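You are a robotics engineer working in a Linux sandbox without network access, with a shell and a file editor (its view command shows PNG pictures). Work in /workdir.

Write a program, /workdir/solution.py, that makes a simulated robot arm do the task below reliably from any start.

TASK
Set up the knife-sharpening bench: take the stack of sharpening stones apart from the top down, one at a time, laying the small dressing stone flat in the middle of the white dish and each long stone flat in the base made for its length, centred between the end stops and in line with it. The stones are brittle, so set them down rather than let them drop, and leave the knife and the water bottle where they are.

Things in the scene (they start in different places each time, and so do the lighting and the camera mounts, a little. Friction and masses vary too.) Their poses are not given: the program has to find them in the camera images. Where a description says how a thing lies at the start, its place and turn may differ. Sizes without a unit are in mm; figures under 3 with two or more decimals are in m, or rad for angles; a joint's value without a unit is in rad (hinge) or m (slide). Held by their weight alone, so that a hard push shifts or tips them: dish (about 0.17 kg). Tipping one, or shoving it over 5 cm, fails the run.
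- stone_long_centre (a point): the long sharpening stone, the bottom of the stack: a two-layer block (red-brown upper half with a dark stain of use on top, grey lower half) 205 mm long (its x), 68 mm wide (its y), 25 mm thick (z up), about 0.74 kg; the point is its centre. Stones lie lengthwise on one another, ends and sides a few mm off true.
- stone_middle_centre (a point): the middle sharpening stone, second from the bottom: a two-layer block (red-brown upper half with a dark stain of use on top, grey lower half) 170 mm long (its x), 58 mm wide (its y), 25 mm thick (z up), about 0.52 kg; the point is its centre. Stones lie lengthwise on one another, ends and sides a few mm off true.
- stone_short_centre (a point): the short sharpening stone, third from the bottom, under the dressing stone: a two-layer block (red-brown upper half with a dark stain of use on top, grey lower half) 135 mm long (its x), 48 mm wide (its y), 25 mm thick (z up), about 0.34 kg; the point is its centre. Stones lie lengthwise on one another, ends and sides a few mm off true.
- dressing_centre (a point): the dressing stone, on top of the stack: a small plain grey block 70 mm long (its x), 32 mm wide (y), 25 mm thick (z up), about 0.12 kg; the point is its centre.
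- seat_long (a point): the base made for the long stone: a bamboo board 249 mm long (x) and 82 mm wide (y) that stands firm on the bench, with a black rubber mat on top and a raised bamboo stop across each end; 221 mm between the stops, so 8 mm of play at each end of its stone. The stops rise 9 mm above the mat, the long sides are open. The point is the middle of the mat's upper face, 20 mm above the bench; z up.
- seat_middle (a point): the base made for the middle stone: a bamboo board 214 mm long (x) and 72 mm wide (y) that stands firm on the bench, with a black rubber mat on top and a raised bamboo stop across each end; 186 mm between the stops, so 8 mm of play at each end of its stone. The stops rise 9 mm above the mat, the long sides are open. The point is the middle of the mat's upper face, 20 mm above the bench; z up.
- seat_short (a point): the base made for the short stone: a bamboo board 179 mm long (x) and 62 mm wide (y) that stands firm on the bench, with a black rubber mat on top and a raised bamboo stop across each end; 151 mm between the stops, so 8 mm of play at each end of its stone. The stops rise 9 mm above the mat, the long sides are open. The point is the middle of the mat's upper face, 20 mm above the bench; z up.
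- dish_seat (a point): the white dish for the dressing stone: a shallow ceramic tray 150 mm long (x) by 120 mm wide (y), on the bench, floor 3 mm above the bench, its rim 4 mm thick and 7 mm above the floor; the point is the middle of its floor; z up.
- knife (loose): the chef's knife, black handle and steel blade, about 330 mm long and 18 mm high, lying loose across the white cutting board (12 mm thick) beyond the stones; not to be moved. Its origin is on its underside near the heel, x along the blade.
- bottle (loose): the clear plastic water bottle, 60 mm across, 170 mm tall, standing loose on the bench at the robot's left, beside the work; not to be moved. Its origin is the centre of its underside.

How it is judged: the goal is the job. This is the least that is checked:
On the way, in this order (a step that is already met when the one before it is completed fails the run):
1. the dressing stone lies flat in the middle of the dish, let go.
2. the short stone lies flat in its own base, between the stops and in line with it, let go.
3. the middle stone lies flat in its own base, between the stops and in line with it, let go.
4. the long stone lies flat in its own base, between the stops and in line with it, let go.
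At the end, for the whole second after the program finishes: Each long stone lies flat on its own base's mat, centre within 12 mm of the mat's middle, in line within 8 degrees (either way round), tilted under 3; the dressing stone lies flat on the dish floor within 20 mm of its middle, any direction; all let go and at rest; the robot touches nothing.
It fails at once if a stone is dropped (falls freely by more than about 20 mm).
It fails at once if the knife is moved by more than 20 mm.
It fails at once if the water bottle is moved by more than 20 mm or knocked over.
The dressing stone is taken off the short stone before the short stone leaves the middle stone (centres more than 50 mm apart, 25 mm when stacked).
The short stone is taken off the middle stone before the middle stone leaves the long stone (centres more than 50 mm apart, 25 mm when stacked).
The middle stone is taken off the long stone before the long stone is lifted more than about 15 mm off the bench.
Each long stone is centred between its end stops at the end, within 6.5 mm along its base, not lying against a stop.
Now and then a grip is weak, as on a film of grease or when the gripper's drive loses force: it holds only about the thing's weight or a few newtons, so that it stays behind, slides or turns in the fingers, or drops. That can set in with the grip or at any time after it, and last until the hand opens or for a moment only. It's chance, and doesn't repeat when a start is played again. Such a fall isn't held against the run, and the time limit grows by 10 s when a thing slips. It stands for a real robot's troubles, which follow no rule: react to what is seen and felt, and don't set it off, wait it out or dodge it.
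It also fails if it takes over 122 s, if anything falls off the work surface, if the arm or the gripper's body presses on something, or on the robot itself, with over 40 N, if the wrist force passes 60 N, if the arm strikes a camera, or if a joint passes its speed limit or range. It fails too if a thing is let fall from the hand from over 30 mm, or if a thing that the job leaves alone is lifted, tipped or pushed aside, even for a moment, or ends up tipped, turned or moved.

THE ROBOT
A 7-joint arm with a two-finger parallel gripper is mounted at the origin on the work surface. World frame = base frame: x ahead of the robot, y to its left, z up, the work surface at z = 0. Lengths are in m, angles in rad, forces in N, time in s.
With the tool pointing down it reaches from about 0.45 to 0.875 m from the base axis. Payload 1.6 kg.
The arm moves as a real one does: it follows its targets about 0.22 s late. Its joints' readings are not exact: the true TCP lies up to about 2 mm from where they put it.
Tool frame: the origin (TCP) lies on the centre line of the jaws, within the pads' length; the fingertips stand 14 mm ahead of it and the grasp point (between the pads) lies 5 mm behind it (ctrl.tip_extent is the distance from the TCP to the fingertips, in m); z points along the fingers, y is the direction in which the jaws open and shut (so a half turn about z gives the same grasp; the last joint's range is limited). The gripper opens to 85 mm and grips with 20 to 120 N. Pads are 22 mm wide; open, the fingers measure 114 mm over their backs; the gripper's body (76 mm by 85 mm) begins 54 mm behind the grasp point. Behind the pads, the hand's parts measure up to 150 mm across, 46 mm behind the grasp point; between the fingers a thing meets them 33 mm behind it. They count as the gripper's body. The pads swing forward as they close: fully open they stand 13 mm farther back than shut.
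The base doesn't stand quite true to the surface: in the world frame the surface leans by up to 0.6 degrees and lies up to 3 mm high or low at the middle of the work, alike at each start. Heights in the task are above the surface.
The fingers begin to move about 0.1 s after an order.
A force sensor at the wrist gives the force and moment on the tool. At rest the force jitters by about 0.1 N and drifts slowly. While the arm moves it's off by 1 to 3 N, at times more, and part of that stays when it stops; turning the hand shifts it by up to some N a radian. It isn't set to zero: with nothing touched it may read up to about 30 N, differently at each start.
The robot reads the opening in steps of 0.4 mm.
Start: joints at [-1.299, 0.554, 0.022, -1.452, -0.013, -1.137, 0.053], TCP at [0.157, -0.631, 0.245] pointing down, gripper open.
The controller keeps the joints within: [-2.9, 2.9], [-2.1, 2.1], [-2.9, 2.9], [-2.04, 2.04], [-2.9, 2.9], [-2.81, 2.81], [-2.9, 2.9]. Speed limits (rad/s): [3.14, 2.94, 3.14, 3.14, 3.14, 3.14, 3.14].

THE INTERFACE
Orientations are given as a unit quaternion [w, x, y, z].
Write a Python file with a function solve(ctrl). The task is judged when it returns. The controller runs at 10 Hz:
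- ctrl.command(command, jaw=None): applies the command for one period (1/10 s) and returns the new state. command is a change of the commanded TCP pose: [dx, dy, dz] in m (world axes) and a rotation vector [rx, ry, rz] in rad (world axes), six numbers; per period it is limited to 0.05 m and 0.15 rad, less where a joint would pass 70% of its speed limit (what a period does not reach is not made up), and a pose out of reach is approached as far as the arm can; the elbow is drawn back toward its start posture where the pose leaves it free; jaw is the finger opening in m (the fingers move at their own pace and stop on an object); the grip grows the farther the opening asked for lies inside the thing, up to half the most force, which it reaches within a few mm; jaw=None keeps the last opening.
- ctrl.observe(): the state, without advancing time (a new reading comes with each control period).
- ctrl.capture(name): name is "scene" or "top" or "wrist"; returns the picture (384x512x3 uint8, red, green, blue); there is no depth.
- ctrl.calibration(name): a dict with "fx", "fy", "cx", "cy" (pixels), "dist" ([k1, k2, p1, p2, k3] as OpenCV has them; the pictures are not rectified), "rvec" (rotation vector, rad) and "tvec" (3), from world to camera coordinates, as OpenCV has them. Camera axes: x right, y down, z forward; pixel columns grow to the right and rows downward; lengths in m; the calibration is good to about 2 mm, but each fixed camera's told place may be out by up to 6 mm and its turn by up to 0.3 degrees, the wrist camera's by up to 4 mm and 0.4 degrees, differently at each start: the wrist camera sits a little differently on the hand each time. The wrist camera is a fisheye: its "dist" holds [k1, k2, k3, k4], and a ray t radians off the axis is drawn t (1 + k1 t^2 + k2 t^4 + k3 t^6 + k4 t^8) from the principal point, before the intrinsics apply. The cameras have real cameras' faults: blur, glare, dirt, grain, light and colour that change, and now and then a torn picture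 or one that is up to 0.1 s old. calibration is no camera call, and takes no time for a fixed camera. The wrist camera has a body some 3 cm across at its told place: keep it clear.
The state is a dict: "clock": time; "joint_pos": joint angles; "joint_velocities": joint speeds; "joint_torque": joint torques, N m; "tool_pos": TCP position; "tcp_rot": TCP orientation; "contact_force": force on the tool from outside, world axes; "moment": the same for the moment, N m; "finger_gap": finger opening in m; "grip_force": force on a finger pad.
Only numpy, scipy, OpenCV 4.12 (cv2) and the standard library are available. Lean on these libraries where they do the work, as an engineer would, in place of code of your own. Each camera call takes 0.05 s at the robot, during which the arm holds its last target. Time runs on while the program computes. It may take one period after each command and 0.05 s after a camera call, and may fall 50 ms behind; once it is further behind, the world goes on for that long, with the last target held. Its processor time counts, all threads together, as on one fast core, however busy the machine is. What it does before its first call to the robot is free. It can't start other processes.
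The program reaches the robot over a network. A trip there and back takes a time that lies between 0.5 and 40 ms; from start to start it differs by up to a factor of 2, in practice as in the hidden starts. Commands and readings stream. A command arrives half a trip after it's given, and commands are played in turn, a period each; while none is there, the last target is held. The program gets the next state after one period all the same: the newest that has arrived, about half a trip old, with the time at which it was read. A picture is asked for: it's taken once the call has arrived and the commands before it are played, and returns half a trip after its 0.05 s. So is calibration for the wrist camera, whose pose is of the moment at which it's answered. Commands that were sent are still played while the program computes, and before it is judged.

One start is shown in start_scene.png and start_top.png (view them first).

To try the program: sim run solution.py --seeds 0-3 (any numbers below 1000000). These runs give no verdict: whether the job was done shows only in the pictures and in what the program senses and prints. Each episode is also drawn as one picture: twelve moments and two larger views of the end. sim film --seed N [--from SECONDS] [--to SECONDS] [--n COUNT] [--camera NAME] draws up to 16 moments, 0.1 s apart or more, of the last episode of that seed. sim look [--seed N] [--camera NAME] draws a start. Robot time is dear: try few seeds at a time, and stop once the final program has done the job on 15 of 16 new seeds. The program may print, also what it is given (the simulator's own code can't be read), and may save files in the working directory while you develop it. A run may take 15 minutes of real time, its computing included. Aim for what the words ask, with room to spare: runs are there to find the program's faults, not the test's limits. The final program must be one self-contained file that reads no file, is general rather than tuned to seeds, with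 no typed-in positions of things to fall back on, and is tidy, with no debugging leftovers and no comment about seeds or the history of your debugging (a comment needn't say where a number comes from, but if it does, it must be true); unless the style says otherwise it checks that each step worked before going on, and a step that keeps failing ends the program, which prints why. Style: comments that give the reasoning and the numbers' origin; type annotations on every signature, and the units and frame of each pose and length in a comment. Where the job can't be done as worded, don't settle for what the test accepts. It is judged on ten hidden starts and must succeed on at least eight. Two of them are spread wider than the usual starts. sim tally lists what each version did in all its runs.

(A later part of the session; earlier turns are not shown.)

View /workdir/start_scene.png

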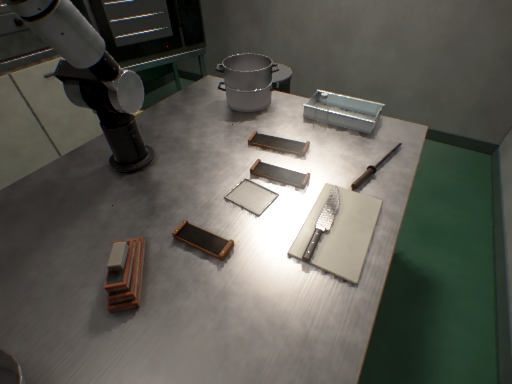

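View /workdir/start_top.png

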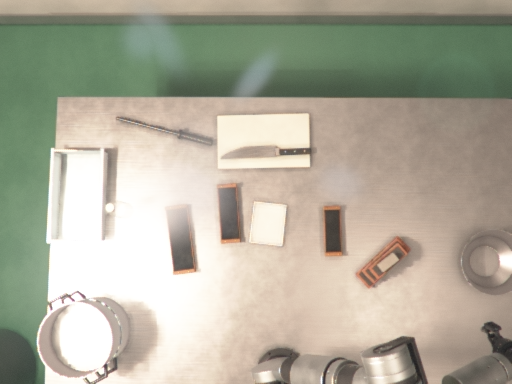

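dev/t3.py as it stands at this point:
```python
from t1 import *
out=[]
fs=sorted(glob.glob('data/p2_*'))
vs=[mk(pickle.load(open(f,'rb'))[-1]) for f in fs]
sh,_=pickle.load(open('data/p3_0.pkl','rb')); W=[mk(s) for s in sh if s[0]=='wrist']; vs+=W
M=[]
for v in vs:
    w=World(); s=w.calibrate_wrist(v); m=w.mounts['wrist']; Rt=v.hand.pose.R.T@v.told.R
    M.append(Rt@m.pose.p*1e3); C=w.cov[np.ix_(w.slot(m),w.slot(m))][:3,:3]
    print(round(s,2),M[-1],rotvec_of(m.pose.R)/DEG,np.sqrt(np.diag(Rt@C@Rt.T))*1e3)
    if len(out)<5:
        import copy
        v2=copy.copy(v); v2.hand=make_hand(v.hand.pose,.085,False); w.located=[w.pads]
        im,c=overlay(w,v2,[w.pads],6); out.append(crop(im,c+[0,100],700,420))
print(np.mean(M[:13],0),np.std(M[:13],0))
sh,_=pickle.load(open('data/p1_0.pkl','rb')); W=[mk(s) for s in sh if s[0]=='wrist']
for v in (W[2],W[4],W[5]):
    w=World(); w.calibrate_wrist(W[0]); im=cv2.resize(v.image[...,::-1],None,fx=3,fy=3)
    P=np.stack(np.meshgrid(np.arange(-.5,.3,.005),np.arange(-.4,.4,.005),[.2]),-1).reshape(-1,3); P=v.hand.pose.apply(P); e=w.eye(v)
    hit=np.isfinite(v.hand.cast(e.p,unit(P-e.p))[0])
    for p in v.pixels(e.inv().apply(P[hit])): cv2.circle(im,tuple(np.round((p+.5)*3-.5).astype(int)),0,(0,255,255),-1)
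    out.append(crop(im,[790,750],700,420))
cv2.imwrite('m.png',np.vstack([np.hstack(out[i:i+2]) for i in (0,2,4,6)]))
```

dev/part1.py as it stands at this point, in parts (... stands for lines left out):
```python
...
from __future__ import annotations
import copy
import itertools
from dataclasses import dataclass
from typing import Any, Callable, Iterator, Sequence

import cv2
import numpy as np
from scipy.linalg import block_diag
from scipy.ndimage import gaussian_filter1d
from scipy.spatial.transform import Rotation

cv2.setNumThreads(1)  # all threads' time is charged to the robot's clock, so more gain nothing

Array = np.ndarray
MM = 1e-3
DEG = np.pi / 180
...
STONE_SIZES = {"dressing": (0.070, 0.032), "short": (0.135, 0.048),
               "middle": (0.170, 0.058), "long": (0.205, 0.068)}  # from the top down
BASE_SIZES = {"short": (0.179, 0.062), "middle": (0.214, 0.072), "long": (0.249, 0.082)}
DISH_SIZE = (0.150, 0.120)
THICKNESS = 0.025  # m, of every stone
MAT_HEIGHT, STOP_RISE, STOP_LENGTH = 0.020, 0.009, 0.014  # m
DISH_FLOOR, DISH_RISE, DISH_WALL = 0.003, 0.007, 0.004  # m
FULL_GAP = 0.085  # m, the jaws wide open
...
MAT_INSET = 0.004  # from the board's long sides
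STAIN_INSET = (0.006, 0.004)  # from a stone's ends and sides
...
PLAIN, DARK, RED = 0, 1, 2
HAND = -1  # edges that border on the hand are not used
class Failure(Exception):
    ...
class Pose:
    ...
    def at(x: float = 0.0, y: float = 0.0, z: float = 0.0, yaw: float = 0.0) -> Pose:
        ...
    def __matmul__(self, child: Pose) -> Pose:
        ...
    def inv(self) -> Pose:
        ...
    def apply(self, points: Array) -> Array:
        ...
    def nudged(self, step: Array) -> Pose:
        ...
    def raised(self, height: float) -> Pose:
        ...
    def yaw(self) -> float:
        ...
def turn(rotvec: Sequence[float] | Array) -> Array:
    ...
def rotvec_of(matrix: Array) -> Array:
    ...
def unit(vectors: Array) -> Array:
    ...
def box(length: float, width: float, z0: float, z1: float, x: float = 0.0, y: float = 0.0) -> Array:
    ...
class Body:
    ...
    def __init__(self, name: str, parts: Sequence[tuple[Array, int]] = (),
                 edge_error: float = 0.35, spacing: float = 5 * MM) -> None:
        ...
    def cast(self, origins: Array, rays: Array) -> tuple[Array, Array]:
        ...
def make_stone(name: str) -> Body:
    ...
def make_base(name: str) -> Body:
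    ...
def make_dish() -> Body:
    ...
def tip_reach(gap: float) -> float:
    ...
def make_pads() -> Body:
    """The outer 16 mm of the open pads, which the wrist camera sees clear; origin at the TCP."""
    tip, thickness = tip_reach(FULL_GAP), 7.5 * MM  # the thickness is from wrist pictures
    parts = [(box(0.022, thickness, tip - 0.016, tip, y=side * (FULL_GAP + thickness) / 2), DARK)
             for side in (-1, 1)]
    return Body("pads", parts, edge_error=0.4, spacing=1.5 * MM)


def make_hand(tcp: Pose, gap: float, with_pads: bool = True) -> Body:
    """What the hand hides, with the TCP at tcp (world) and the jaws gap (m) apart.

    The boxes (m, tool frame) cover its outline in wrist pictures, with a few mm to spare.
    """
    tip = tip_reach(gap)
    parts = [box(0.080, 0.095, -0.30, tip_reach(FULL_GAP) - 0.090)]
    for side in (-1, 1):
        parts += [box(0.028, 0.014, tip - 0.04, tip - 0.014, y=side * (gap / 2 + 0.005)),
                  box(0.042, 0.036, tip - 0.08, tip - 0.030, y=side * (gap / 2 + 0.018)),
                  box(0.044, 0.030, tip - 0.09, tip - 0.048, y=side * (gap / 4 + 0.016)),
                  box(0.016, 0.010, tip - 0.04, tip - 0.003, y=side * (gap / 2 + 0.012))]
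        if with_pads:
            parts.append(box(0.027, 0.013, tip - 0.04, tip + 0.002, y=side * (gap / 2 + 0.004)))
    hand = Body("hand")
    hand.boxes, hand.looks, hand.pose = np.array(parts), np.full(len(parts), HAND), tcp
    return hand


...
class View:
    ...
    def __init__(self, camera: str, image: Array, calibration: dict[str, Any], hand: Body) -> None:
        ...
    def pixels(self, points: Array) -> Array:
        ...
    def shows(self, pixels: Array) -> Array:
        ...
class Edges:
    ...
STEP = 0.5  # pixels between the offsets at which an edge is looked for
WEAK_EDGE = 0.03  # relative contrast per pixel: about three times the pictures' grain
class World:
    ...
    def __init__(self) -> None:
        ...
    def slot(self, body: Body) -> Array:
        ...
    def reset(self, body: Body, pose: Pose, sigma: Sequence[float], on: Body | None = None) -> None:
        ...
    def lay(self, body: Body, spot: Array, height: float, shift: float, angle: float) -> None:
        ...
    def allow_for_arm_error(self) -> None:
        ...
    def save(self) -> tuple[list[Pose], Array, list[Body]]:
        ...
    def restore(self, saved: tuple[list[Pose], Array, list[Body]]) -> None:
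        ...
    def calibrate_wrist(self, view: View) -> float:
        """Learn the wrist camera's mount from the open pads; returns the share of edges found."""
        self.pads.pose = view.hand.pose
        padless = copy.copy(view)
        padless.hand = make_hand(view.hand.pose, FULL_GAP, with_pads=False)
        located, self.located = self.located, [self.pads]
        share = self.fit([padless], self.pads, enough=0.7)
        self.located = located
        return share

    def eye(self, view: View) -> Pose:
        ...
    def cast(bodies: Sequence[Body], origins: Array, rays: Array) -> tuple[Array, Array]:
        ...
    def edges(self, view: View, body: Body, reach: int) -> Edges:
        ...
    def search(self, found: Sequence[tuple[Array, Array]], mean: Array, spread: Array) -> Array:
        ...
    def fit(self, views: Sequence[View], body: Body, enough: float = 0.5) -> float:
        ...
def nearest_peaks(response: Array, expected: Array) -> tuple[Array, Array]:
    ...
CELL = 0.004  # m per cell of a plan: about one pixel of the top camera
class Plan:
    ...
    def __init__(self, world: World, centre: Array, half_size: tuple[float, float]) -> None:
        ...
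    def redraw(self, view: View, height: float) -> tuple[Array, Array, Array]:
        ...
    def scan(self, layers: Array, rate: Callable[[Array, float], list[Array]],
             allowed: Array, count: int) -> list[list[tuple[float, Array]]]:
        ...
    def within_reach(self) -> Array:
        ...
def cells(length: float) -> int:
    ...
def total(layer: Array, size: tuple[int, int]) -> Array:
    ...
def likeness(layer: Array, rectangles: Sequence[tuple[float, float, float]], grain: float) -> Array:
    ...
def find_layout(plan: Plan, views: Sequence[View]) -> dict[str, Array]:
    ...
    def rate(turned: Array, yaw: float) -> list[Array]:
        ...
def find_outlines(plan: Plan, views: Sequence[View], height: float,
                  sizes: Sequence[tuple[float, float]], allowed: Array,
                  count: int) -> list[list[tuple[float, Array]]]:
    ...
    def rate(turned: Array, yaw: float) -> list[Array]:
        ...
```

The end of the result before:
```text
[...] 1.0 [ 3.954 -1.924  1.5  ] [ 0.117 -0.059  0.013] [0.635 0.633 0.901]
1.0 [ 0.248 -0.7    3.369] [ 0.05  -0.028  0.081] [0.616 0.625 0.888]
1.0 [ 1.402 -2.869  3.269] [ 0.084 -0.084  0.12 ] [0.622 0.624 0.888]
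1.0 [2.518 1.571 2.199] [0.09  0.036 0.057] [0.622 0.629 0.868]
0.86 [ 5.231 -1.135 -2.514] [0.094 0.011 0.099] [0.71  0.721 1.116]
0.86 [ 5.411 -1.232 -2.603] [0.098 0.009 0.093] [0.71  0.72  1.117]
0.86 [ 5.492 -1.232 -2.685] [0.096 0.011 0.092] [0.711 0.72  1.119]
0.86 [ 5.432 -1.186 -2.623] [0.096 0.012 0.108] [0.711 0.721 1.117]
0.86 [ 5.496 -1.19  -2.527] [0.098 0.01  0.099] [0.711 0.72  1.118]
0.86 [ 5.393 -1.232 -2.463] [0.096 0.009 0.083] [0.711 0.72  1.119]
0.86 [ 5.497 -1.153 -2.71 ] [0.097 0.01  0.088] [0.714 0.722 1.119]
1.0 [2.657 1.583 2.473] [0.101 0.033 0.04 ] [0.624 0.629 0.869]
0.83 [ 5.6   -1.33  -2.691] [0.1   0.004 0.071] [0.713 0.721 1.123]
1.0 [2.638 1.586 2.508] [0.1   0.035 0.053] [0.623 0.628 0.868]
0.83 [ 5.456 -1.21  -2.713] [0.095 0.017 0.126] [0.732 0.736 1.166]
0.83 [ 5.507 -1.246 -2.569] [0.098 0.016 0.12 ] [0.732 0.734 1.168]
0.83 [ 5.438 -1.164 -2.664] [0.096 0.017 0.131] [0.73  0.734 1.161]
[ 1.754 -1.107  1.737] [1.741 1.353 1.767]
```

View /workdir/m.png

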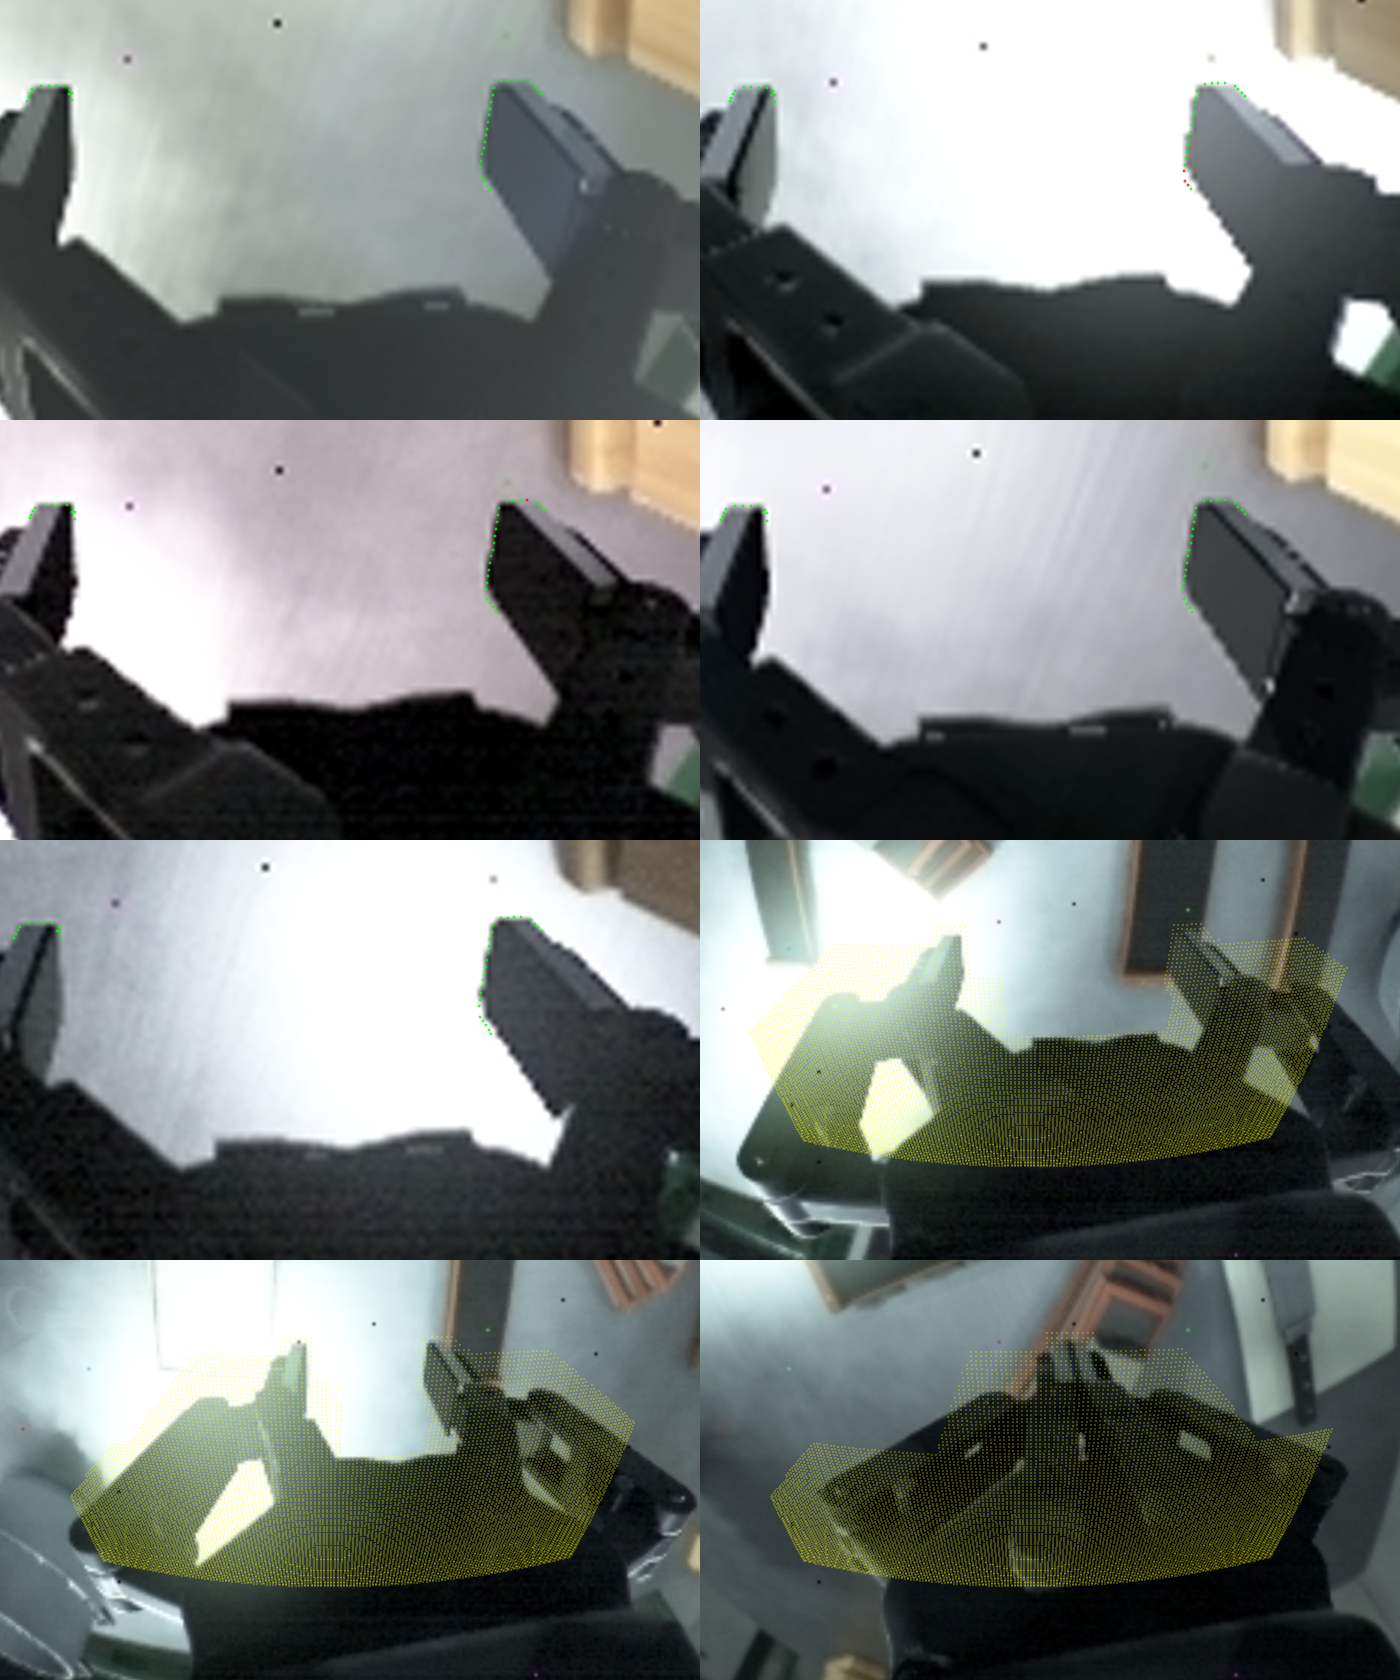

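```bash
cd /workdir; python - <<'E'
s=open('dev/part1.py').read()
a=s.index("    parts = [box(0.080"); b=s.index('    hand = Body("hand")')
s=s[:a]+'''    parts = [box(0.080, 0.095, -0.30, -0.089)] if whole else []
    for side in (-1, 1):
        parts += [box(0.024, 0.009, tip - 0.04, tip - 0.014, y=side * (gap / 2 + 0.004)),
                  box(0.014, 0.008, tip - 0.04, tip - 0.003, y=side * (gap / 2 + 0.012))]
        if whole:
            parts += [box(0.027, 0.013, tip - 0.04, tip + 0.002, y=side * (gap / 2 + 0.004)),
                      box(0.034, 0.032, tip - 0.08, tip - 0.035, y=side * (gap / 2 + 0.020)),
                      box(0.042, 0.026, tip - 0.09, tip - 0.054, y=side * (gap / 4 + 0.018))]
'''+s[b:]
s=s.replace("with_pads: bool","whole: bool").replace("with_pads=False","whole=False")
s=s.replace("with a few mm to spare.\n","with a few mm to spare. Unless\n    whole, only the fingers above and behind the pads' tips are given.\n")
open('dev/part1.py','w').write(s)
E
OMP_NUM_THREADS=1 python dev/t3.py
```

View /workdir/m.png

```text
1.0 [ 3.542 -1.314  1.791] [ 0.117 -0.017  0.025] [0.609 0.617 0.856]
0.97 [-0.212 -0.81   0.438] [ 0.019 -0.015 -0.004] [0.603 0.616 0.87 ]
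0.97 [-1.766 -1.531  0.916] [-0.016 -0.045  0.009] [0.599 0.613 0.871]
1.0 [ 0.576 -0.863  3.606] [ 0.073 -0.033  0.088] [0.592 0.607 0.841]
1.0 [ 0.815 -1.938  4.634] [ 0.081 -0.064  0.094] [0.59  0.603 0.83 ]
1.0 [0.768 0.247 3.041] [0.07  0.003 0.081] [0.592 0.609 0.842]
1.0 [1.843 0.58  3.206] [ 0.102 -0.007 -0.019] [0.595 0.611 0.842]
1.0 [ 0.878 -2.211  3.012] [ 0.069 -0.059  0.045] [0.597 0.607 0.845]
0.98 [2.742 1.543 0.631] [0.091 0.062 0.048] [0.604 0.62  0.861]
0.98 [ 3.68  -1.816  1.806] [ 0.127 -0.051 -0.023] [0.61  0.617 0.859]
0.98 [-0.158 -0.451  3.979] [ 0.068 -0.013  0.04 ] [0.59  0.607 0.838]
1.0 [ 1.062 -2.663  3.836] [ 0.097 -0.06   0.075] [0.599 0.608 0.844]
1.0 [2.212 1.66  2.559] [0.095 0.043 0.049] [0.596 0.614 0.846]
1.0 [2.274 1.611 2.853] [0.104 0.054 0.094] [0.597 0.615 0.847]
1.0 [2.262 1.648 3.03 ] [0.11  0.053 0.083] [0.597 0.614 0.847]
1.0 [2.314 1.693 3.145] [0.112 0.064 0.094] [0.598 0.614 0.847]
1.0 [2.343 1.648 2.974] [0.109 0.058 0.105] [0.598 0.614 0.847]
1.0 [2.506 1.59  2.988] [0.112 0.058 0.11 ] [0.6   0.615 0.85 ]
0.98 [2.352 1.586 3.072] [0.11  0.06  0.106] [0.598 0.614 0.85 ]
0.97 [2.548 1.655 2.754] [0.106 0.052 0.091] [0.604 0.616 0.851]
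0.98 [2.276 1.64  2.875] [0.107 0.045 0.043] [0.597 0.614 0.847]
0.98 [2.278 1.64  2.974] [0.109 0.047 0.05 ] [0.597 0.614 0.848]
1.0 [2.256 1.636 2.902] [0.106 0.048 0.056] [0.597 0.614 0.847]
0.98 [2.36  1.741 3.289] [0.116 0.082 0.151] [0.609 0.62  0.864]
0.87 [2.221 1.935 3.868] [0.118 0.084 0.164] [0.609 0.619 0.862]
0.97 [2.41  1.711 3.175] [0.116 0.081 0.154] [0.61  0.62  0.866]
[ 1.229 -0.736  2.573] [1.491 1.336 1.3  ]
```

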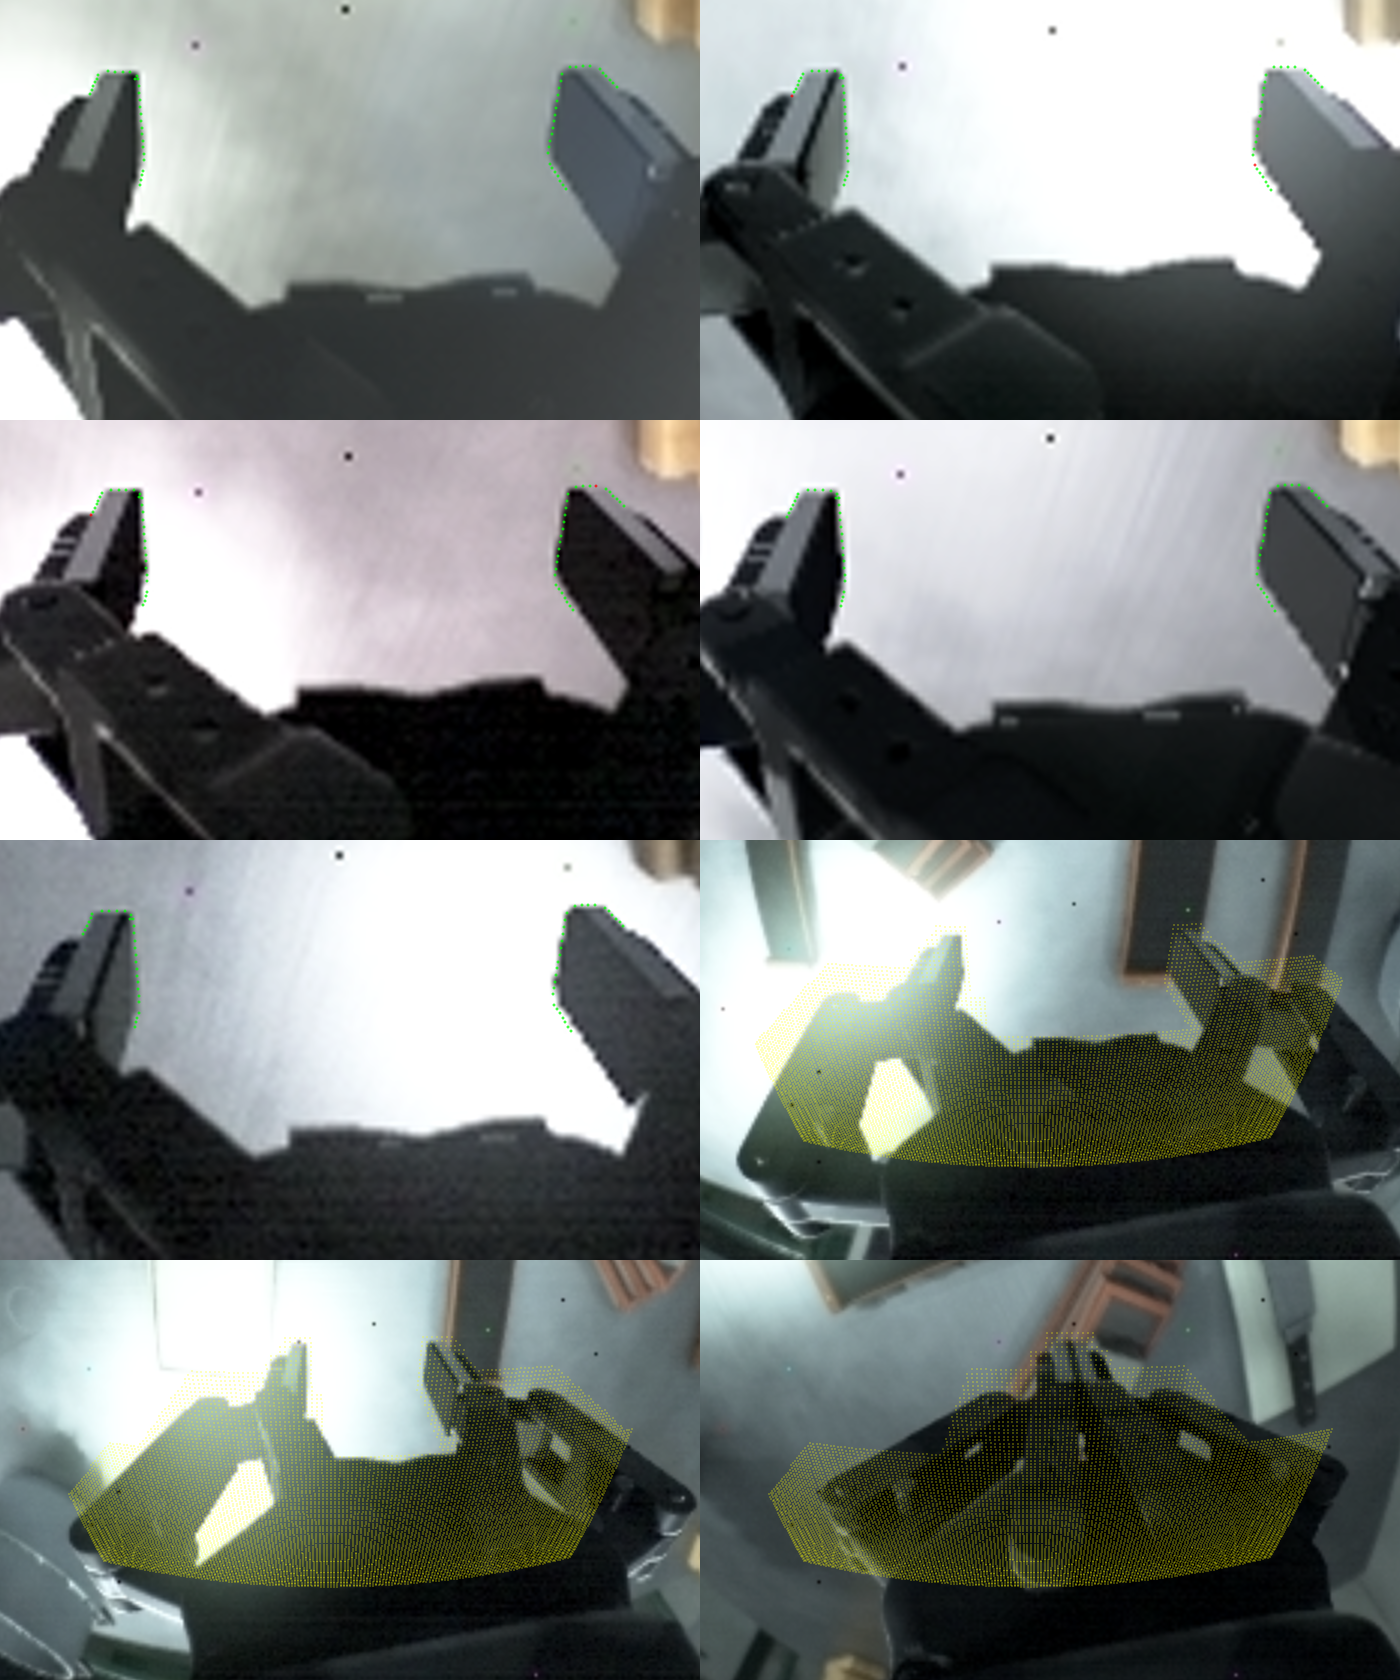

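```bash
cd /workdir; python - <<'E'
s=open('dev/part1.py').read()
s=s.replace('''    tip, thickness = tip_reach(FULL_GAP), 7.5 * MM  # the thickness is from wrist pictures
    parts = [(box(0.022, thickness, tip - 0.016, tip, y=side * (FULL_GAP + thickness) / 2), DARK)
''','''    # As they look in wrist pictures, where the bright bench eats half a mm into their outline.
    tip, gap, thickness = tip_reach(FULL_GAP) - 0.5 * MM, FULL_GAP + MM, 6.8 * MM
    parts = [(box(0.0215, thickness, tip - 0.016, tip, y=side * (gap + thickness) / 2), DARK)
''')
s=s.replace("from scipy.ndimage import gaussian_filter1d","from scipy.ndimage import gaussian_filter1d, maximum_filter1d, uniform_filter1d")
open('dev/part1.py','w').write(s)
E
OMP_NUM_THREADS=1 python dev/t3.py | tail -1
cat > dev/part2.py <<'E'


# ---------------------------------------------------------------------------------- motion

PERIOD = 0.1  # s per command
DOWNWARD = Pose(np.zeros(3), turn([np.pi, 0, 0]))  # the tool frame in an upright frame at the TCP
ACCELERATION = 1.0  # m/s^2 at most: adds only a tenth of a stone's weight to the load on the grip
TURN_RATE = 1.2  # rad/s at most, under the interface's 1.5
BUMP_FORCE = 20.0  # N: well over a stone's weight (7 N) and the sensor's errors, half of what fails


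class Mishap(Exception):
    """Something went wrong that another try may put right."""


def ease(fraction: float | Array) -> float | Array:
    """Rises smoothly from 0 to 1; its greatest slope is 1.5 and its greatest curvature 6."""
    fraction = np.clip(fraction, 0, 1)
    return fraction * fraction * (3 - 2 * fraction)


def route(start: Pose, end: Pose, speed: float) -> list[Pose]:
    """TCP poses (world), one a period, from start to end at up to speed (m/s).

    The way is an arc about the robot's base, as a straight line would cut inside the arm's reach.
    The hand turns in the middle of it, away from what stands beside the row of things, and never
    through yaw = pi, which is beyond the last joint's range.
    """
    polar = np.array([[np.hypot(*pose.p[:2]), np.arctan2(pose.p[1], pose.p[0]), pose.p[2]]
                      for pose in (start, end)])
    leans = [rotvec_of(turn([0, 0, -pose.yaw]) @ pose.R @ DOWNWARD.R.T) for pose in (start, end)]
    angles = np.array([[pose.yaw, *lean] for pose, lean in zip((start, end), leans)])
    distance = np.linalg.norm((polar[1] - polar[0]) * [1, polar[:, 0].mean(), 1])
    duration = max(1.5 * distance / speed, np.sqrt(6 * distance / ACCELERATION),
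                   1.5 * np.linalg.norm(angles[1] - angles[0]) / TURN_RATE / 0.85)
    count = max(2, int(np.ceil(duration / PERIOD)))
    poses = []
    for fraction in np.arange(1, count + 1) / count:
        radius, bearing, z = polar[0] + ease(fraction) * (polar[1] - polar[0])
        yaw, *lean = angles[0] + ease((fraction - 0.05) / 0.85) * (angles[1] - angles[0])
        poses.append(Pose.at(radius * np.cos(bearing), radius * np.sin(bearing), z, yaw)
                     @ Pose(np.zeros(3), turn(lean)) @ DOWNWARD)
    return poses


class Arm:
    """Moves the hand through absolute poses (TCP, world frame) and watches force and grip."""

    def __init__(self, ctrl: Any) -> None:
        self.ctrl = ctrl
        self.state = ctrl.observe()
        self.target = self.tcp  # the pose last commanded
        self.jaw = FULL_GAP  # m, the opening last commanded
        self.held_width: float | None = None  # m, of the stone in the hand
        self.force_zero = self.tcp.R.T @ self.state["contact_force"]  # N; it turns with the hand

    @property
    def tcp(self) -> Pose:
        """The pose that the joints report."""
        w, x, y, z = self.state["tcp_rot"]
        return Pose(np.array(self.state["tool_pos"]), Rotation.from_quat([x, y, z, w]).as_matrix())

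    @property
    def force(self) -> Array:
        """The force from outside (N, world axes), a held stone's weight included."""
        return self.state["contact_force"] - self.tcp.R @ self.force_zero

    @property
    def gap(self) -> float:
        """The jaws' opening, m."""
        return float(self.state["finger_gap"])

    def step(self, pose: Pose) -> None:
        """Command pose for one period; a stone that has left the hand is a mishap."""
        change = np.r_[pose.p - self.target.p, rotvec_of(pose.R @ self.target.R.T)]
        self.state, self.target = self.ctrl.command(change, self.jaw), pose
        if self.held_width is not None and self.gap < self.held_width - 4 * MM:
            self.held_width = None
            raise Mishap("the stone slipped out of the fingers")

    def follow(self, poses: Sequence[Pose], limit: float = BUMP_FORCE) -> None:
        """Command the poses in turn; on a force over limit (N), back off."""
        for pose in poses:
            self.step(pose)
            if np.linalg.norm(self.force) > limit:
                self.step(self.tcp.nudged(np.r_[3 * MM * unit(self.force), 0, 0, 0]))
                raise Mishap("the hand bumped into something")

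    def move(self, goal: Pose, speed: float, limit: float = BUMP_FORCE) -> None:
        """Head for goal at up to speed (m/s); returns while the arm is still catching up."""
        self.follow(route(self.target, goal, speed), limit)

    def settle(self) -> None:
        """Wait until the hand stands still, then make up what the controller left out."""
        goal = self.target
        for _ in range(4):
            for waited in range(15):
                before = self.tcp
                self.follow([self.target])
                if waited >= 2 and separation(before, self.tcp) < 0.5 * MM:
                    break
            if separation(goal, self.tcp) < 2 * MM:
                return
            self.target = self.tcp
            self.move(goal, 0.08)
        self.target = self.tcp
        raise Mishap(f"the arm cannot reach {np.round(goal.p, 3)}")

    def set_jaw(self, opening: float) -> None:
        """Ask for opening (m) and wait until the fingers have stopped."""
        self.jaw = opening
        for waited in range(15):
            before = self.gap
            self.step(self.target)
            if waited >= 2 and abs(self.gap - before) < 0.5 * MM:
                return

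    def touch_down(self, depth: float) -> bool:
        """Creep down by up to depth (m); true if the stone in the hand met its support."""
        start, unloaded = self.target, self.force[2]
        # 7 mm/s, so that the arm's lag of 0.22 s presses on by less than 2 mm.
        for down in np.arange(0.7 * MM, depth, 0.7 * MM):
            self.step(start.raised(-down))
            if self.force[2] - unloaded > 4.0:  # N, over the sensor's error in slow motion
                self.step(start.raised(1.4 * MM - down))
                return True
        return False

    def view(self, camera: str) -> View:
        """The median of three pictures, which is free of tears and has less grain."""
        a, b, c = (self.ctrl.capture(camera) for _ in range(3))
        image = np.maximum(np.minimum(a, b), np.minimum(np.maximum(a, b), c))
        calibration = self.ctrl.calibration(camera)
        self.state = self.ctrl.observe()
        return View(camera, image, calibration, make_hand(self.tcp, self.gap))


def separation(a: Pose, b: Pose) -> float:
    """How far apart two poses put a point 0.1 m off their origins (a stone's end), in m."""
    return float(np.hypot(np.linalg.norm(a.p - b.p), 0.1 * np.linalg.norm(rotvec_of(a.R @ b.R.T))))


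# ---------------------------------------------------------------------------------- the job

LOOK_HEIGHT = 0.15  # m, of the TCP: 50 mm over the full stack, with the longest base all in sight
TIP_CLEARANCE = 0.006  # m from a gripped stone's underside up to the fingertips
CARRY_CLEARANCE = 0.022  # m under a carried stone: little, so that it does not fall far if it slips
FREE_SPEED, CARRY_SPEED, LIFT_SPEED = 0.55, 0.35, 0.15  # m/s
TRIES = 6  # grips per stone


class Job:
    """Surveys the bench, then takes the stones from the stack to their seats."""

    def __init__(self, ctrl: Any) -> None:
        self.world = World()
        self.arm = Arm(ctrl)

    def run(self) -> None:
        self.survey()
        for name in STONE_SIZES:
            self.seat(name)

    def look_from(self, tcp: Pose) -> View:
        """Take the empty hand up and over to tcp (world) and look through the wrist camera."""
        arm = self.arm
        if arm.target.p[2] < LOOK_HEIGHT - 0.01:
            arm.move(arm.target.raised(LOOK_HEIGHT - arm.target.p[2]), 0.25)
        arm.jaw = FULL_GAP
        if separation(arm.target, tcp) > 0.015:
            arm.move(tcp, FREE_SPEED)
        return self.look()

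    def look(self) -> View:
        self.arm.settle()
        self.world.allow_for_arm_error()
        return self.arm.view("wrist")

    def above(self, pose: Pose) -> Pose:
        """The TCP pose (world) from which to look at a thing at pose, in line with it."""
        return Pose.at(*pose.p[:2], LOOK_HEIGHT, working_yaw(pose)) @ DOWNWARD

    def survey(self) -> None:
        world, arm = self.world, self.arm
        world.calibrate_wrist(arm.view("wrist"))
        top, scene = arm.view("top"), arm.view("scene")
        world.reset(world.bench, Pose.at(0.55), [0, 0, 1.7 * MM, 0.3 * DEG, 0.3 * DEG, 0])
        plan = Plan(world, np.array([0.55, 0]), (0.38, 0.80))
        spots = find_layout(plan, [top])
        for name in BASE_SIZES:
            world.lay(world.seats[name], spots[name], MAT_HEIGHT, 0.012, 3 * DEG)
            world.fit([top], world.seats[name])
        world.lay(world.stack, spots["stack"], 0, 0.008, 3 * DEG)
        for level, stone in enumerate(reversed(world.stones.values())):
            world.reset(stone, world.stack.pose @ Pose.at(z=THICKNESS * (level + 0.5)),
                        [4 * MM, 3 * MM, 0.2 * MM, 0, 0, 2.5 * DEG], on=world.stack)
        free = plan.within_reach()
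        for spot in spots.values():
            free &= np.linalg.norm(plan.xy - spot[:2], axis=-1) > 0.09
        spot = find_outlines(plan, [top, scene], DISH_RISE, [DISH_SIZE], free, 1)[0][0][1]
        world.lay(world.seats["dressing"], spot, DISH_FLOOR, 0.01, 3 * DEG)
        world.fit([top, scene], world.seats["dressing"])
        for seat in sorted(world.seats.values(), key=lambda body: body.pose.p[1]):
            world.fit([self.look_from(self.above(seat.pose))], seat)

    def seat(self, name: str) -> None:
        world = self.world
        stone = world.stones[name]
        for _ in range(TRIES):
            view = self.look_from(self.above(stone.pose))
            if name == "dressing" and stone.pose.p[2] > 0.06:
                world.fit([view], world.stones["short"])
            if world.fit([view], stone) < 0.5:
                raise Failure("lost")
            if np.linalg.norm(stone.pose.p - world.seats[name].pose.p) < 0.04:
                world.fit([view], world.seats[name])
                local = world.seats[name].pose.inv() @ stone.pose
                print(name, "seated", local.p * 1e3, rotvec_of(local.R) / DEG)
                return
            try:
                self.set_down(name, self.carry(name, self.grip(name)))
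            except Mishap as mishap:
                print(f"{stone.name}: {mishap}")
                self.arm.set_jaw(FULL_GAP)
                world.reset(stone, stone.pose, [5 * MM, 5 * MM, MM, 0, 0, 3 * DEG], on=world.bench)

    def grip(self, name: str) -> Pose:
        arm, stone = self.arm, self.world.stones[name]
        width = STONE_SIZES[name][1]
        if np.cos(stone.pose.yaw - arm.target.yaw) < 0:
            self.world.reset(stone, stone.pose @ Pose.at(yaw=np.pi), [0] * 6, on=stone)
        tcp = stone.pose @ Pose.at(z=TIP_CLEARANCE - THICKNESS / 2 + tip_reach(width)) @ DOWNWARD
        arm.jaw = min(FULL_GAP, width + 0.022)
        arm.move(tcp.raised(0.028), 0.25)
        arm.settle()
        arm.move(tcp, 0.06, limit=10.0)
        arm.settle()
        arm.set_jaw(width - 0.010)
        if abs(arm.gap - width) > 3 * MM:
            raise Mishap(f"the jaws stopped at {arm.gap / MM:.0f} mm")
        arm.held_width = width
        return arm.tcp.inv() @ stone.pose

    def carry(self, name: str, grasp: Pose) -> Pose:
        arm, world = self.arm, self.world
        stone, seat = world.stones[name], world.seats[name]
        goal = self.resting_pose(name) @ grasp.inv()
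        poses = route(arm.target, goal, CARRY_SPEED)
        height = max(arm.target.p[2], goal.p[2], 0.045 + 0.02) + CARRY_CLEARANCE
        if name == "long":
            height = 0.045 + CARRY_CLEARANCE + 0.014
        arm.move(arm.target.raised(height - arm.target.p[2]), LIFT_SPEED)
        grasp = self.check_grasp(name, grasp, self.look())
        arm.move(goal.raised(height - goal.p[2]), CARRY_SPEED)
        arm.move(goal.raised(CARRY_CLEARANCE), LIFT_SPEED)
        view = self.look()
        grasp = self.check_grasp(name, grasp, view)
        world.fit([view], seat, enough=0.6)
        return grasp

    def check_grasp(self, name: str, grasp: Pose, view: View) -> Pose:
        stone = self.world.stones[name]
        self.world.reset(stone, view.hand.pose @ grasp, [3 * MM, 0.7 * MM, 2 * MM, 0.3 * DEG, 2 * DEG, 0.5 * DEG])
        self.world.fit([view], stone)
        new = view.hand.pose.inv() @ stone.pose
        print(name, "grasp", grasp.p * 1e3, new.p * 1e3, rotvec_of(new.R @ DOWNWARD.R.T) / DEG)
        return Pose(new.p * [1, 0, 0] + grasp.p * [0, 0, 1], DOWNWARD.R)

    def resting_pose(self, name: str) -> Pose:
        seat = self.world.seats[name].pose
        return seat @ Pose.at(z=THICKNESS / 2, yaw=np.pi * round((working_yaw(seat) - seat.yaw) / np.pi))

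    def set_down(self, name: str, grasp: Pose) -> None:
        arm, world = self.arm, self.world
        goal = self.resting_pose(name) @ grasp.inv()
        arm.move(goal.raised(5 * MM), 0.06)
        arm.settle()
        touched = arm.touch_down(11 * MM)
        print(name, "touched", touched, (arm.tcp.p - goal.p) * 1e3)
        arm.held_width = None
        arm.set_jaw(min(FULL_GAP, STONE_SIZES[name][1] + 0.016))
        world.reset(world.stones[name], self.resting_pose(name),
                    [4 * MM, 3 * MM, 0.5 * MM, 0.3 * DEG, 0.3 * DEG, 2 * DEG], on=world.seats[name])


def working_yaw(pose: Pose) -> float:
    """The hand's yaw (rad, world) in line with a thing at pose: of the two, the one that faces
    outward, which keeps the last joint and the turn to the bases small."""
    outward = np.arctan2(pose.p[1], pose.p[0]) / 3
    return float(outward + (pose.yaw - outward + np.pi / 2) % np.pi - np.pi / 2)


def solve(ctrl: Any) -> None:
    try:
        Job(ctrl).run()
    except (Failure, Mishap) as failure:
        print(f"Stopped: {failure}")
E
cat > dev/wrap.py <<'E'


# ======== dev-only recorder
import pickle, os, traceback, time
np.set_printoptions(precision=1, suppress=True, linewidth=200)
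_solve=solve; LOG=[]; 
class Rec:
    def __init__(s,c): s.c=c; s.tip_extent=c.tip_extent
    def command(s,cmd,jaw=None):
        r=s.c.command(cmd,jaw); LOG.append(('cmd',np.array(cmd),jaw,r)); return r
    def observe(s): return s.c.observe()
    def capture(s,n): return s.c.capture(n)
    def calibration(s,n): return s.c.calibration(n)
_fit=World.fit
def fit(self,views,body,*a,**k):
    before=self.save(); r=_fit(self,views,body,*a,**k)
    LOG.append(('fit',[v.key for v in views],body.name,r,[(b.p,b.R) for b in before[0]],before[1],[b.name for b in before[2]],[(b.pose.p,b.pose.R) for b in self.bodies],a,k)); return r
World.fit=fit
_vi=View.__init__
def vi(self,camera,image,cal,hand):
    _vi(self,camera,image,cal,hand); self.key=len(LOG); LOG.append(('view',camera,image,cal,hand.pose.p,hand.pose.R,hand.boxes))
View.__init__=vi
_print=print
def print(*a):
    t=[l for l in LOG if l[0]=='cmd']; t=t[-1][3]['clock'] if t else 0
    LOG.append(('msg',t,' '.join(map(str,a)))); _print(f'[{t:5.1f}]',*a)
#INJECT
def solve(ctrl):
    try: _solve(Rec(ctrl))
    except Exception: _print(traceback.format_exc())
    key=f'{time.time_ns()%10**5:05d}{os.getpid()%1000:03d}'
    _print('fits',' '.join(f"{l[2][:3]}{l[2].split()[-1][0]}:{l[3]:.2f}" for l in LOG if l[0]=='fit')[:1500]); _print('log',key)
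    pickle.dump(LOG,open(f'data/r_{key}.pkl','wb'))
E
cat > dev/build.sh <<'E'
cd /workdir; cat dev/part1.py dev/part2.py > solution.py; cat solution.py dev/wrap.py > dev/rec.py
E
sh dev/build.sh; sim run dev/rec.py --seeds 1
```

```text
[ 1.408 -0.865  1.135] [1.504 1.34  1.318]
seed 1: ran (67.86 s, 1.37 s of it while the program computed)
  peaks (forces smoothed over 0.04 s; joint_speed as a share of its limit): {'wrist_N': 19.52, 'joint_speed': 0.44}
  printed:
    [ 17.2] dressing grasp [ 0.4 -0.3  6.9] [ 0.  -0.3  7.3] [-0.  -0.7  0. ]
    [ 20.7] dressing grasp [ 0.  -0.   6.9] [-1.7 -0.2  7.2] [ 0.   0.1 -0.1]
    [ 22.8] dressing touched True [ 0.2 -0.5  1.6]
    [ 24.7] dressing seated [ 0.7  1.  12.5] [-0.  -0.   0.3]
    [ 30.8] short grasp [ 0.6 -0.2  5. ] [-0.3  0.2  5.9] [ 0.  -0.3  0. ]
    [ 33.2] short grasp [-0.3  0.   5. ] [0.6 0.  5.6] [ 0.   1.9 -0.4]
    [ 35.6] short touched True [ 0.1 -0.5 -0. ]
    [ 37.5] short seated [-0.8 -0.7 12.4] [ 0.  -0.1  0. ]
    [ 43.7] middle grasp [ 0.1 -0.5  3.4] [ 0.4 -0.   3.2] [ 0. -0. -0.]
    [ 47.1] middle grasp [ 0.4 -0.   3.4] [0.5 0.  3.7] [ 0.   0.7 -0.3]
    [ 49.9] middle touched True [ 0.1 -0.5 -2.3]
    [ 51.8] middle seated [ 0.5 -1.1 12.4] [-0.  -0.3  0.5]
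    [ 59.0] long grasp [ 0.5 -0.4  0.9] [ 0.4 -0.   0.6] [ 0.1  0.5 -0.2]
    [ 61.8] long grasp [ 0.4 -0.   0.9] [ 0.3 -0.2  0.3] [-0.   0.6 -0.2]
    [ 64.3] long touched True [ 0.1 -0.5 -0.9]
    [ 66.2] long seated [ 0.2 -2.  12.6] [-0.  -0.2  0.2]
    fits padp:1.00 shob:0.99 midb:1.00 lonb:1.00 disd:0.99 midb:0.90 lonb:0.88 shob:0.80 disd:0.49 shos:0.84 dres:0.94 dres:0.89 dres:0.82 disd:0.82 dres:0.88 disd:0.63 shos:0.97 shos:0.97 shos:0.98 shob:0.98 shos:1.00 shob:0.81 mids:0.98 mids:1.00 mids:1.00 midb:0.98 mids:1.00 midb:0.93 lons:0.88 lons:1.00 lons:1.00 lonb:1.00 lons:1.00 lonb:0.88
    log 21855689
seed 1 drawn, picture: /workdir/pics/film_16_1.png
1 run
```

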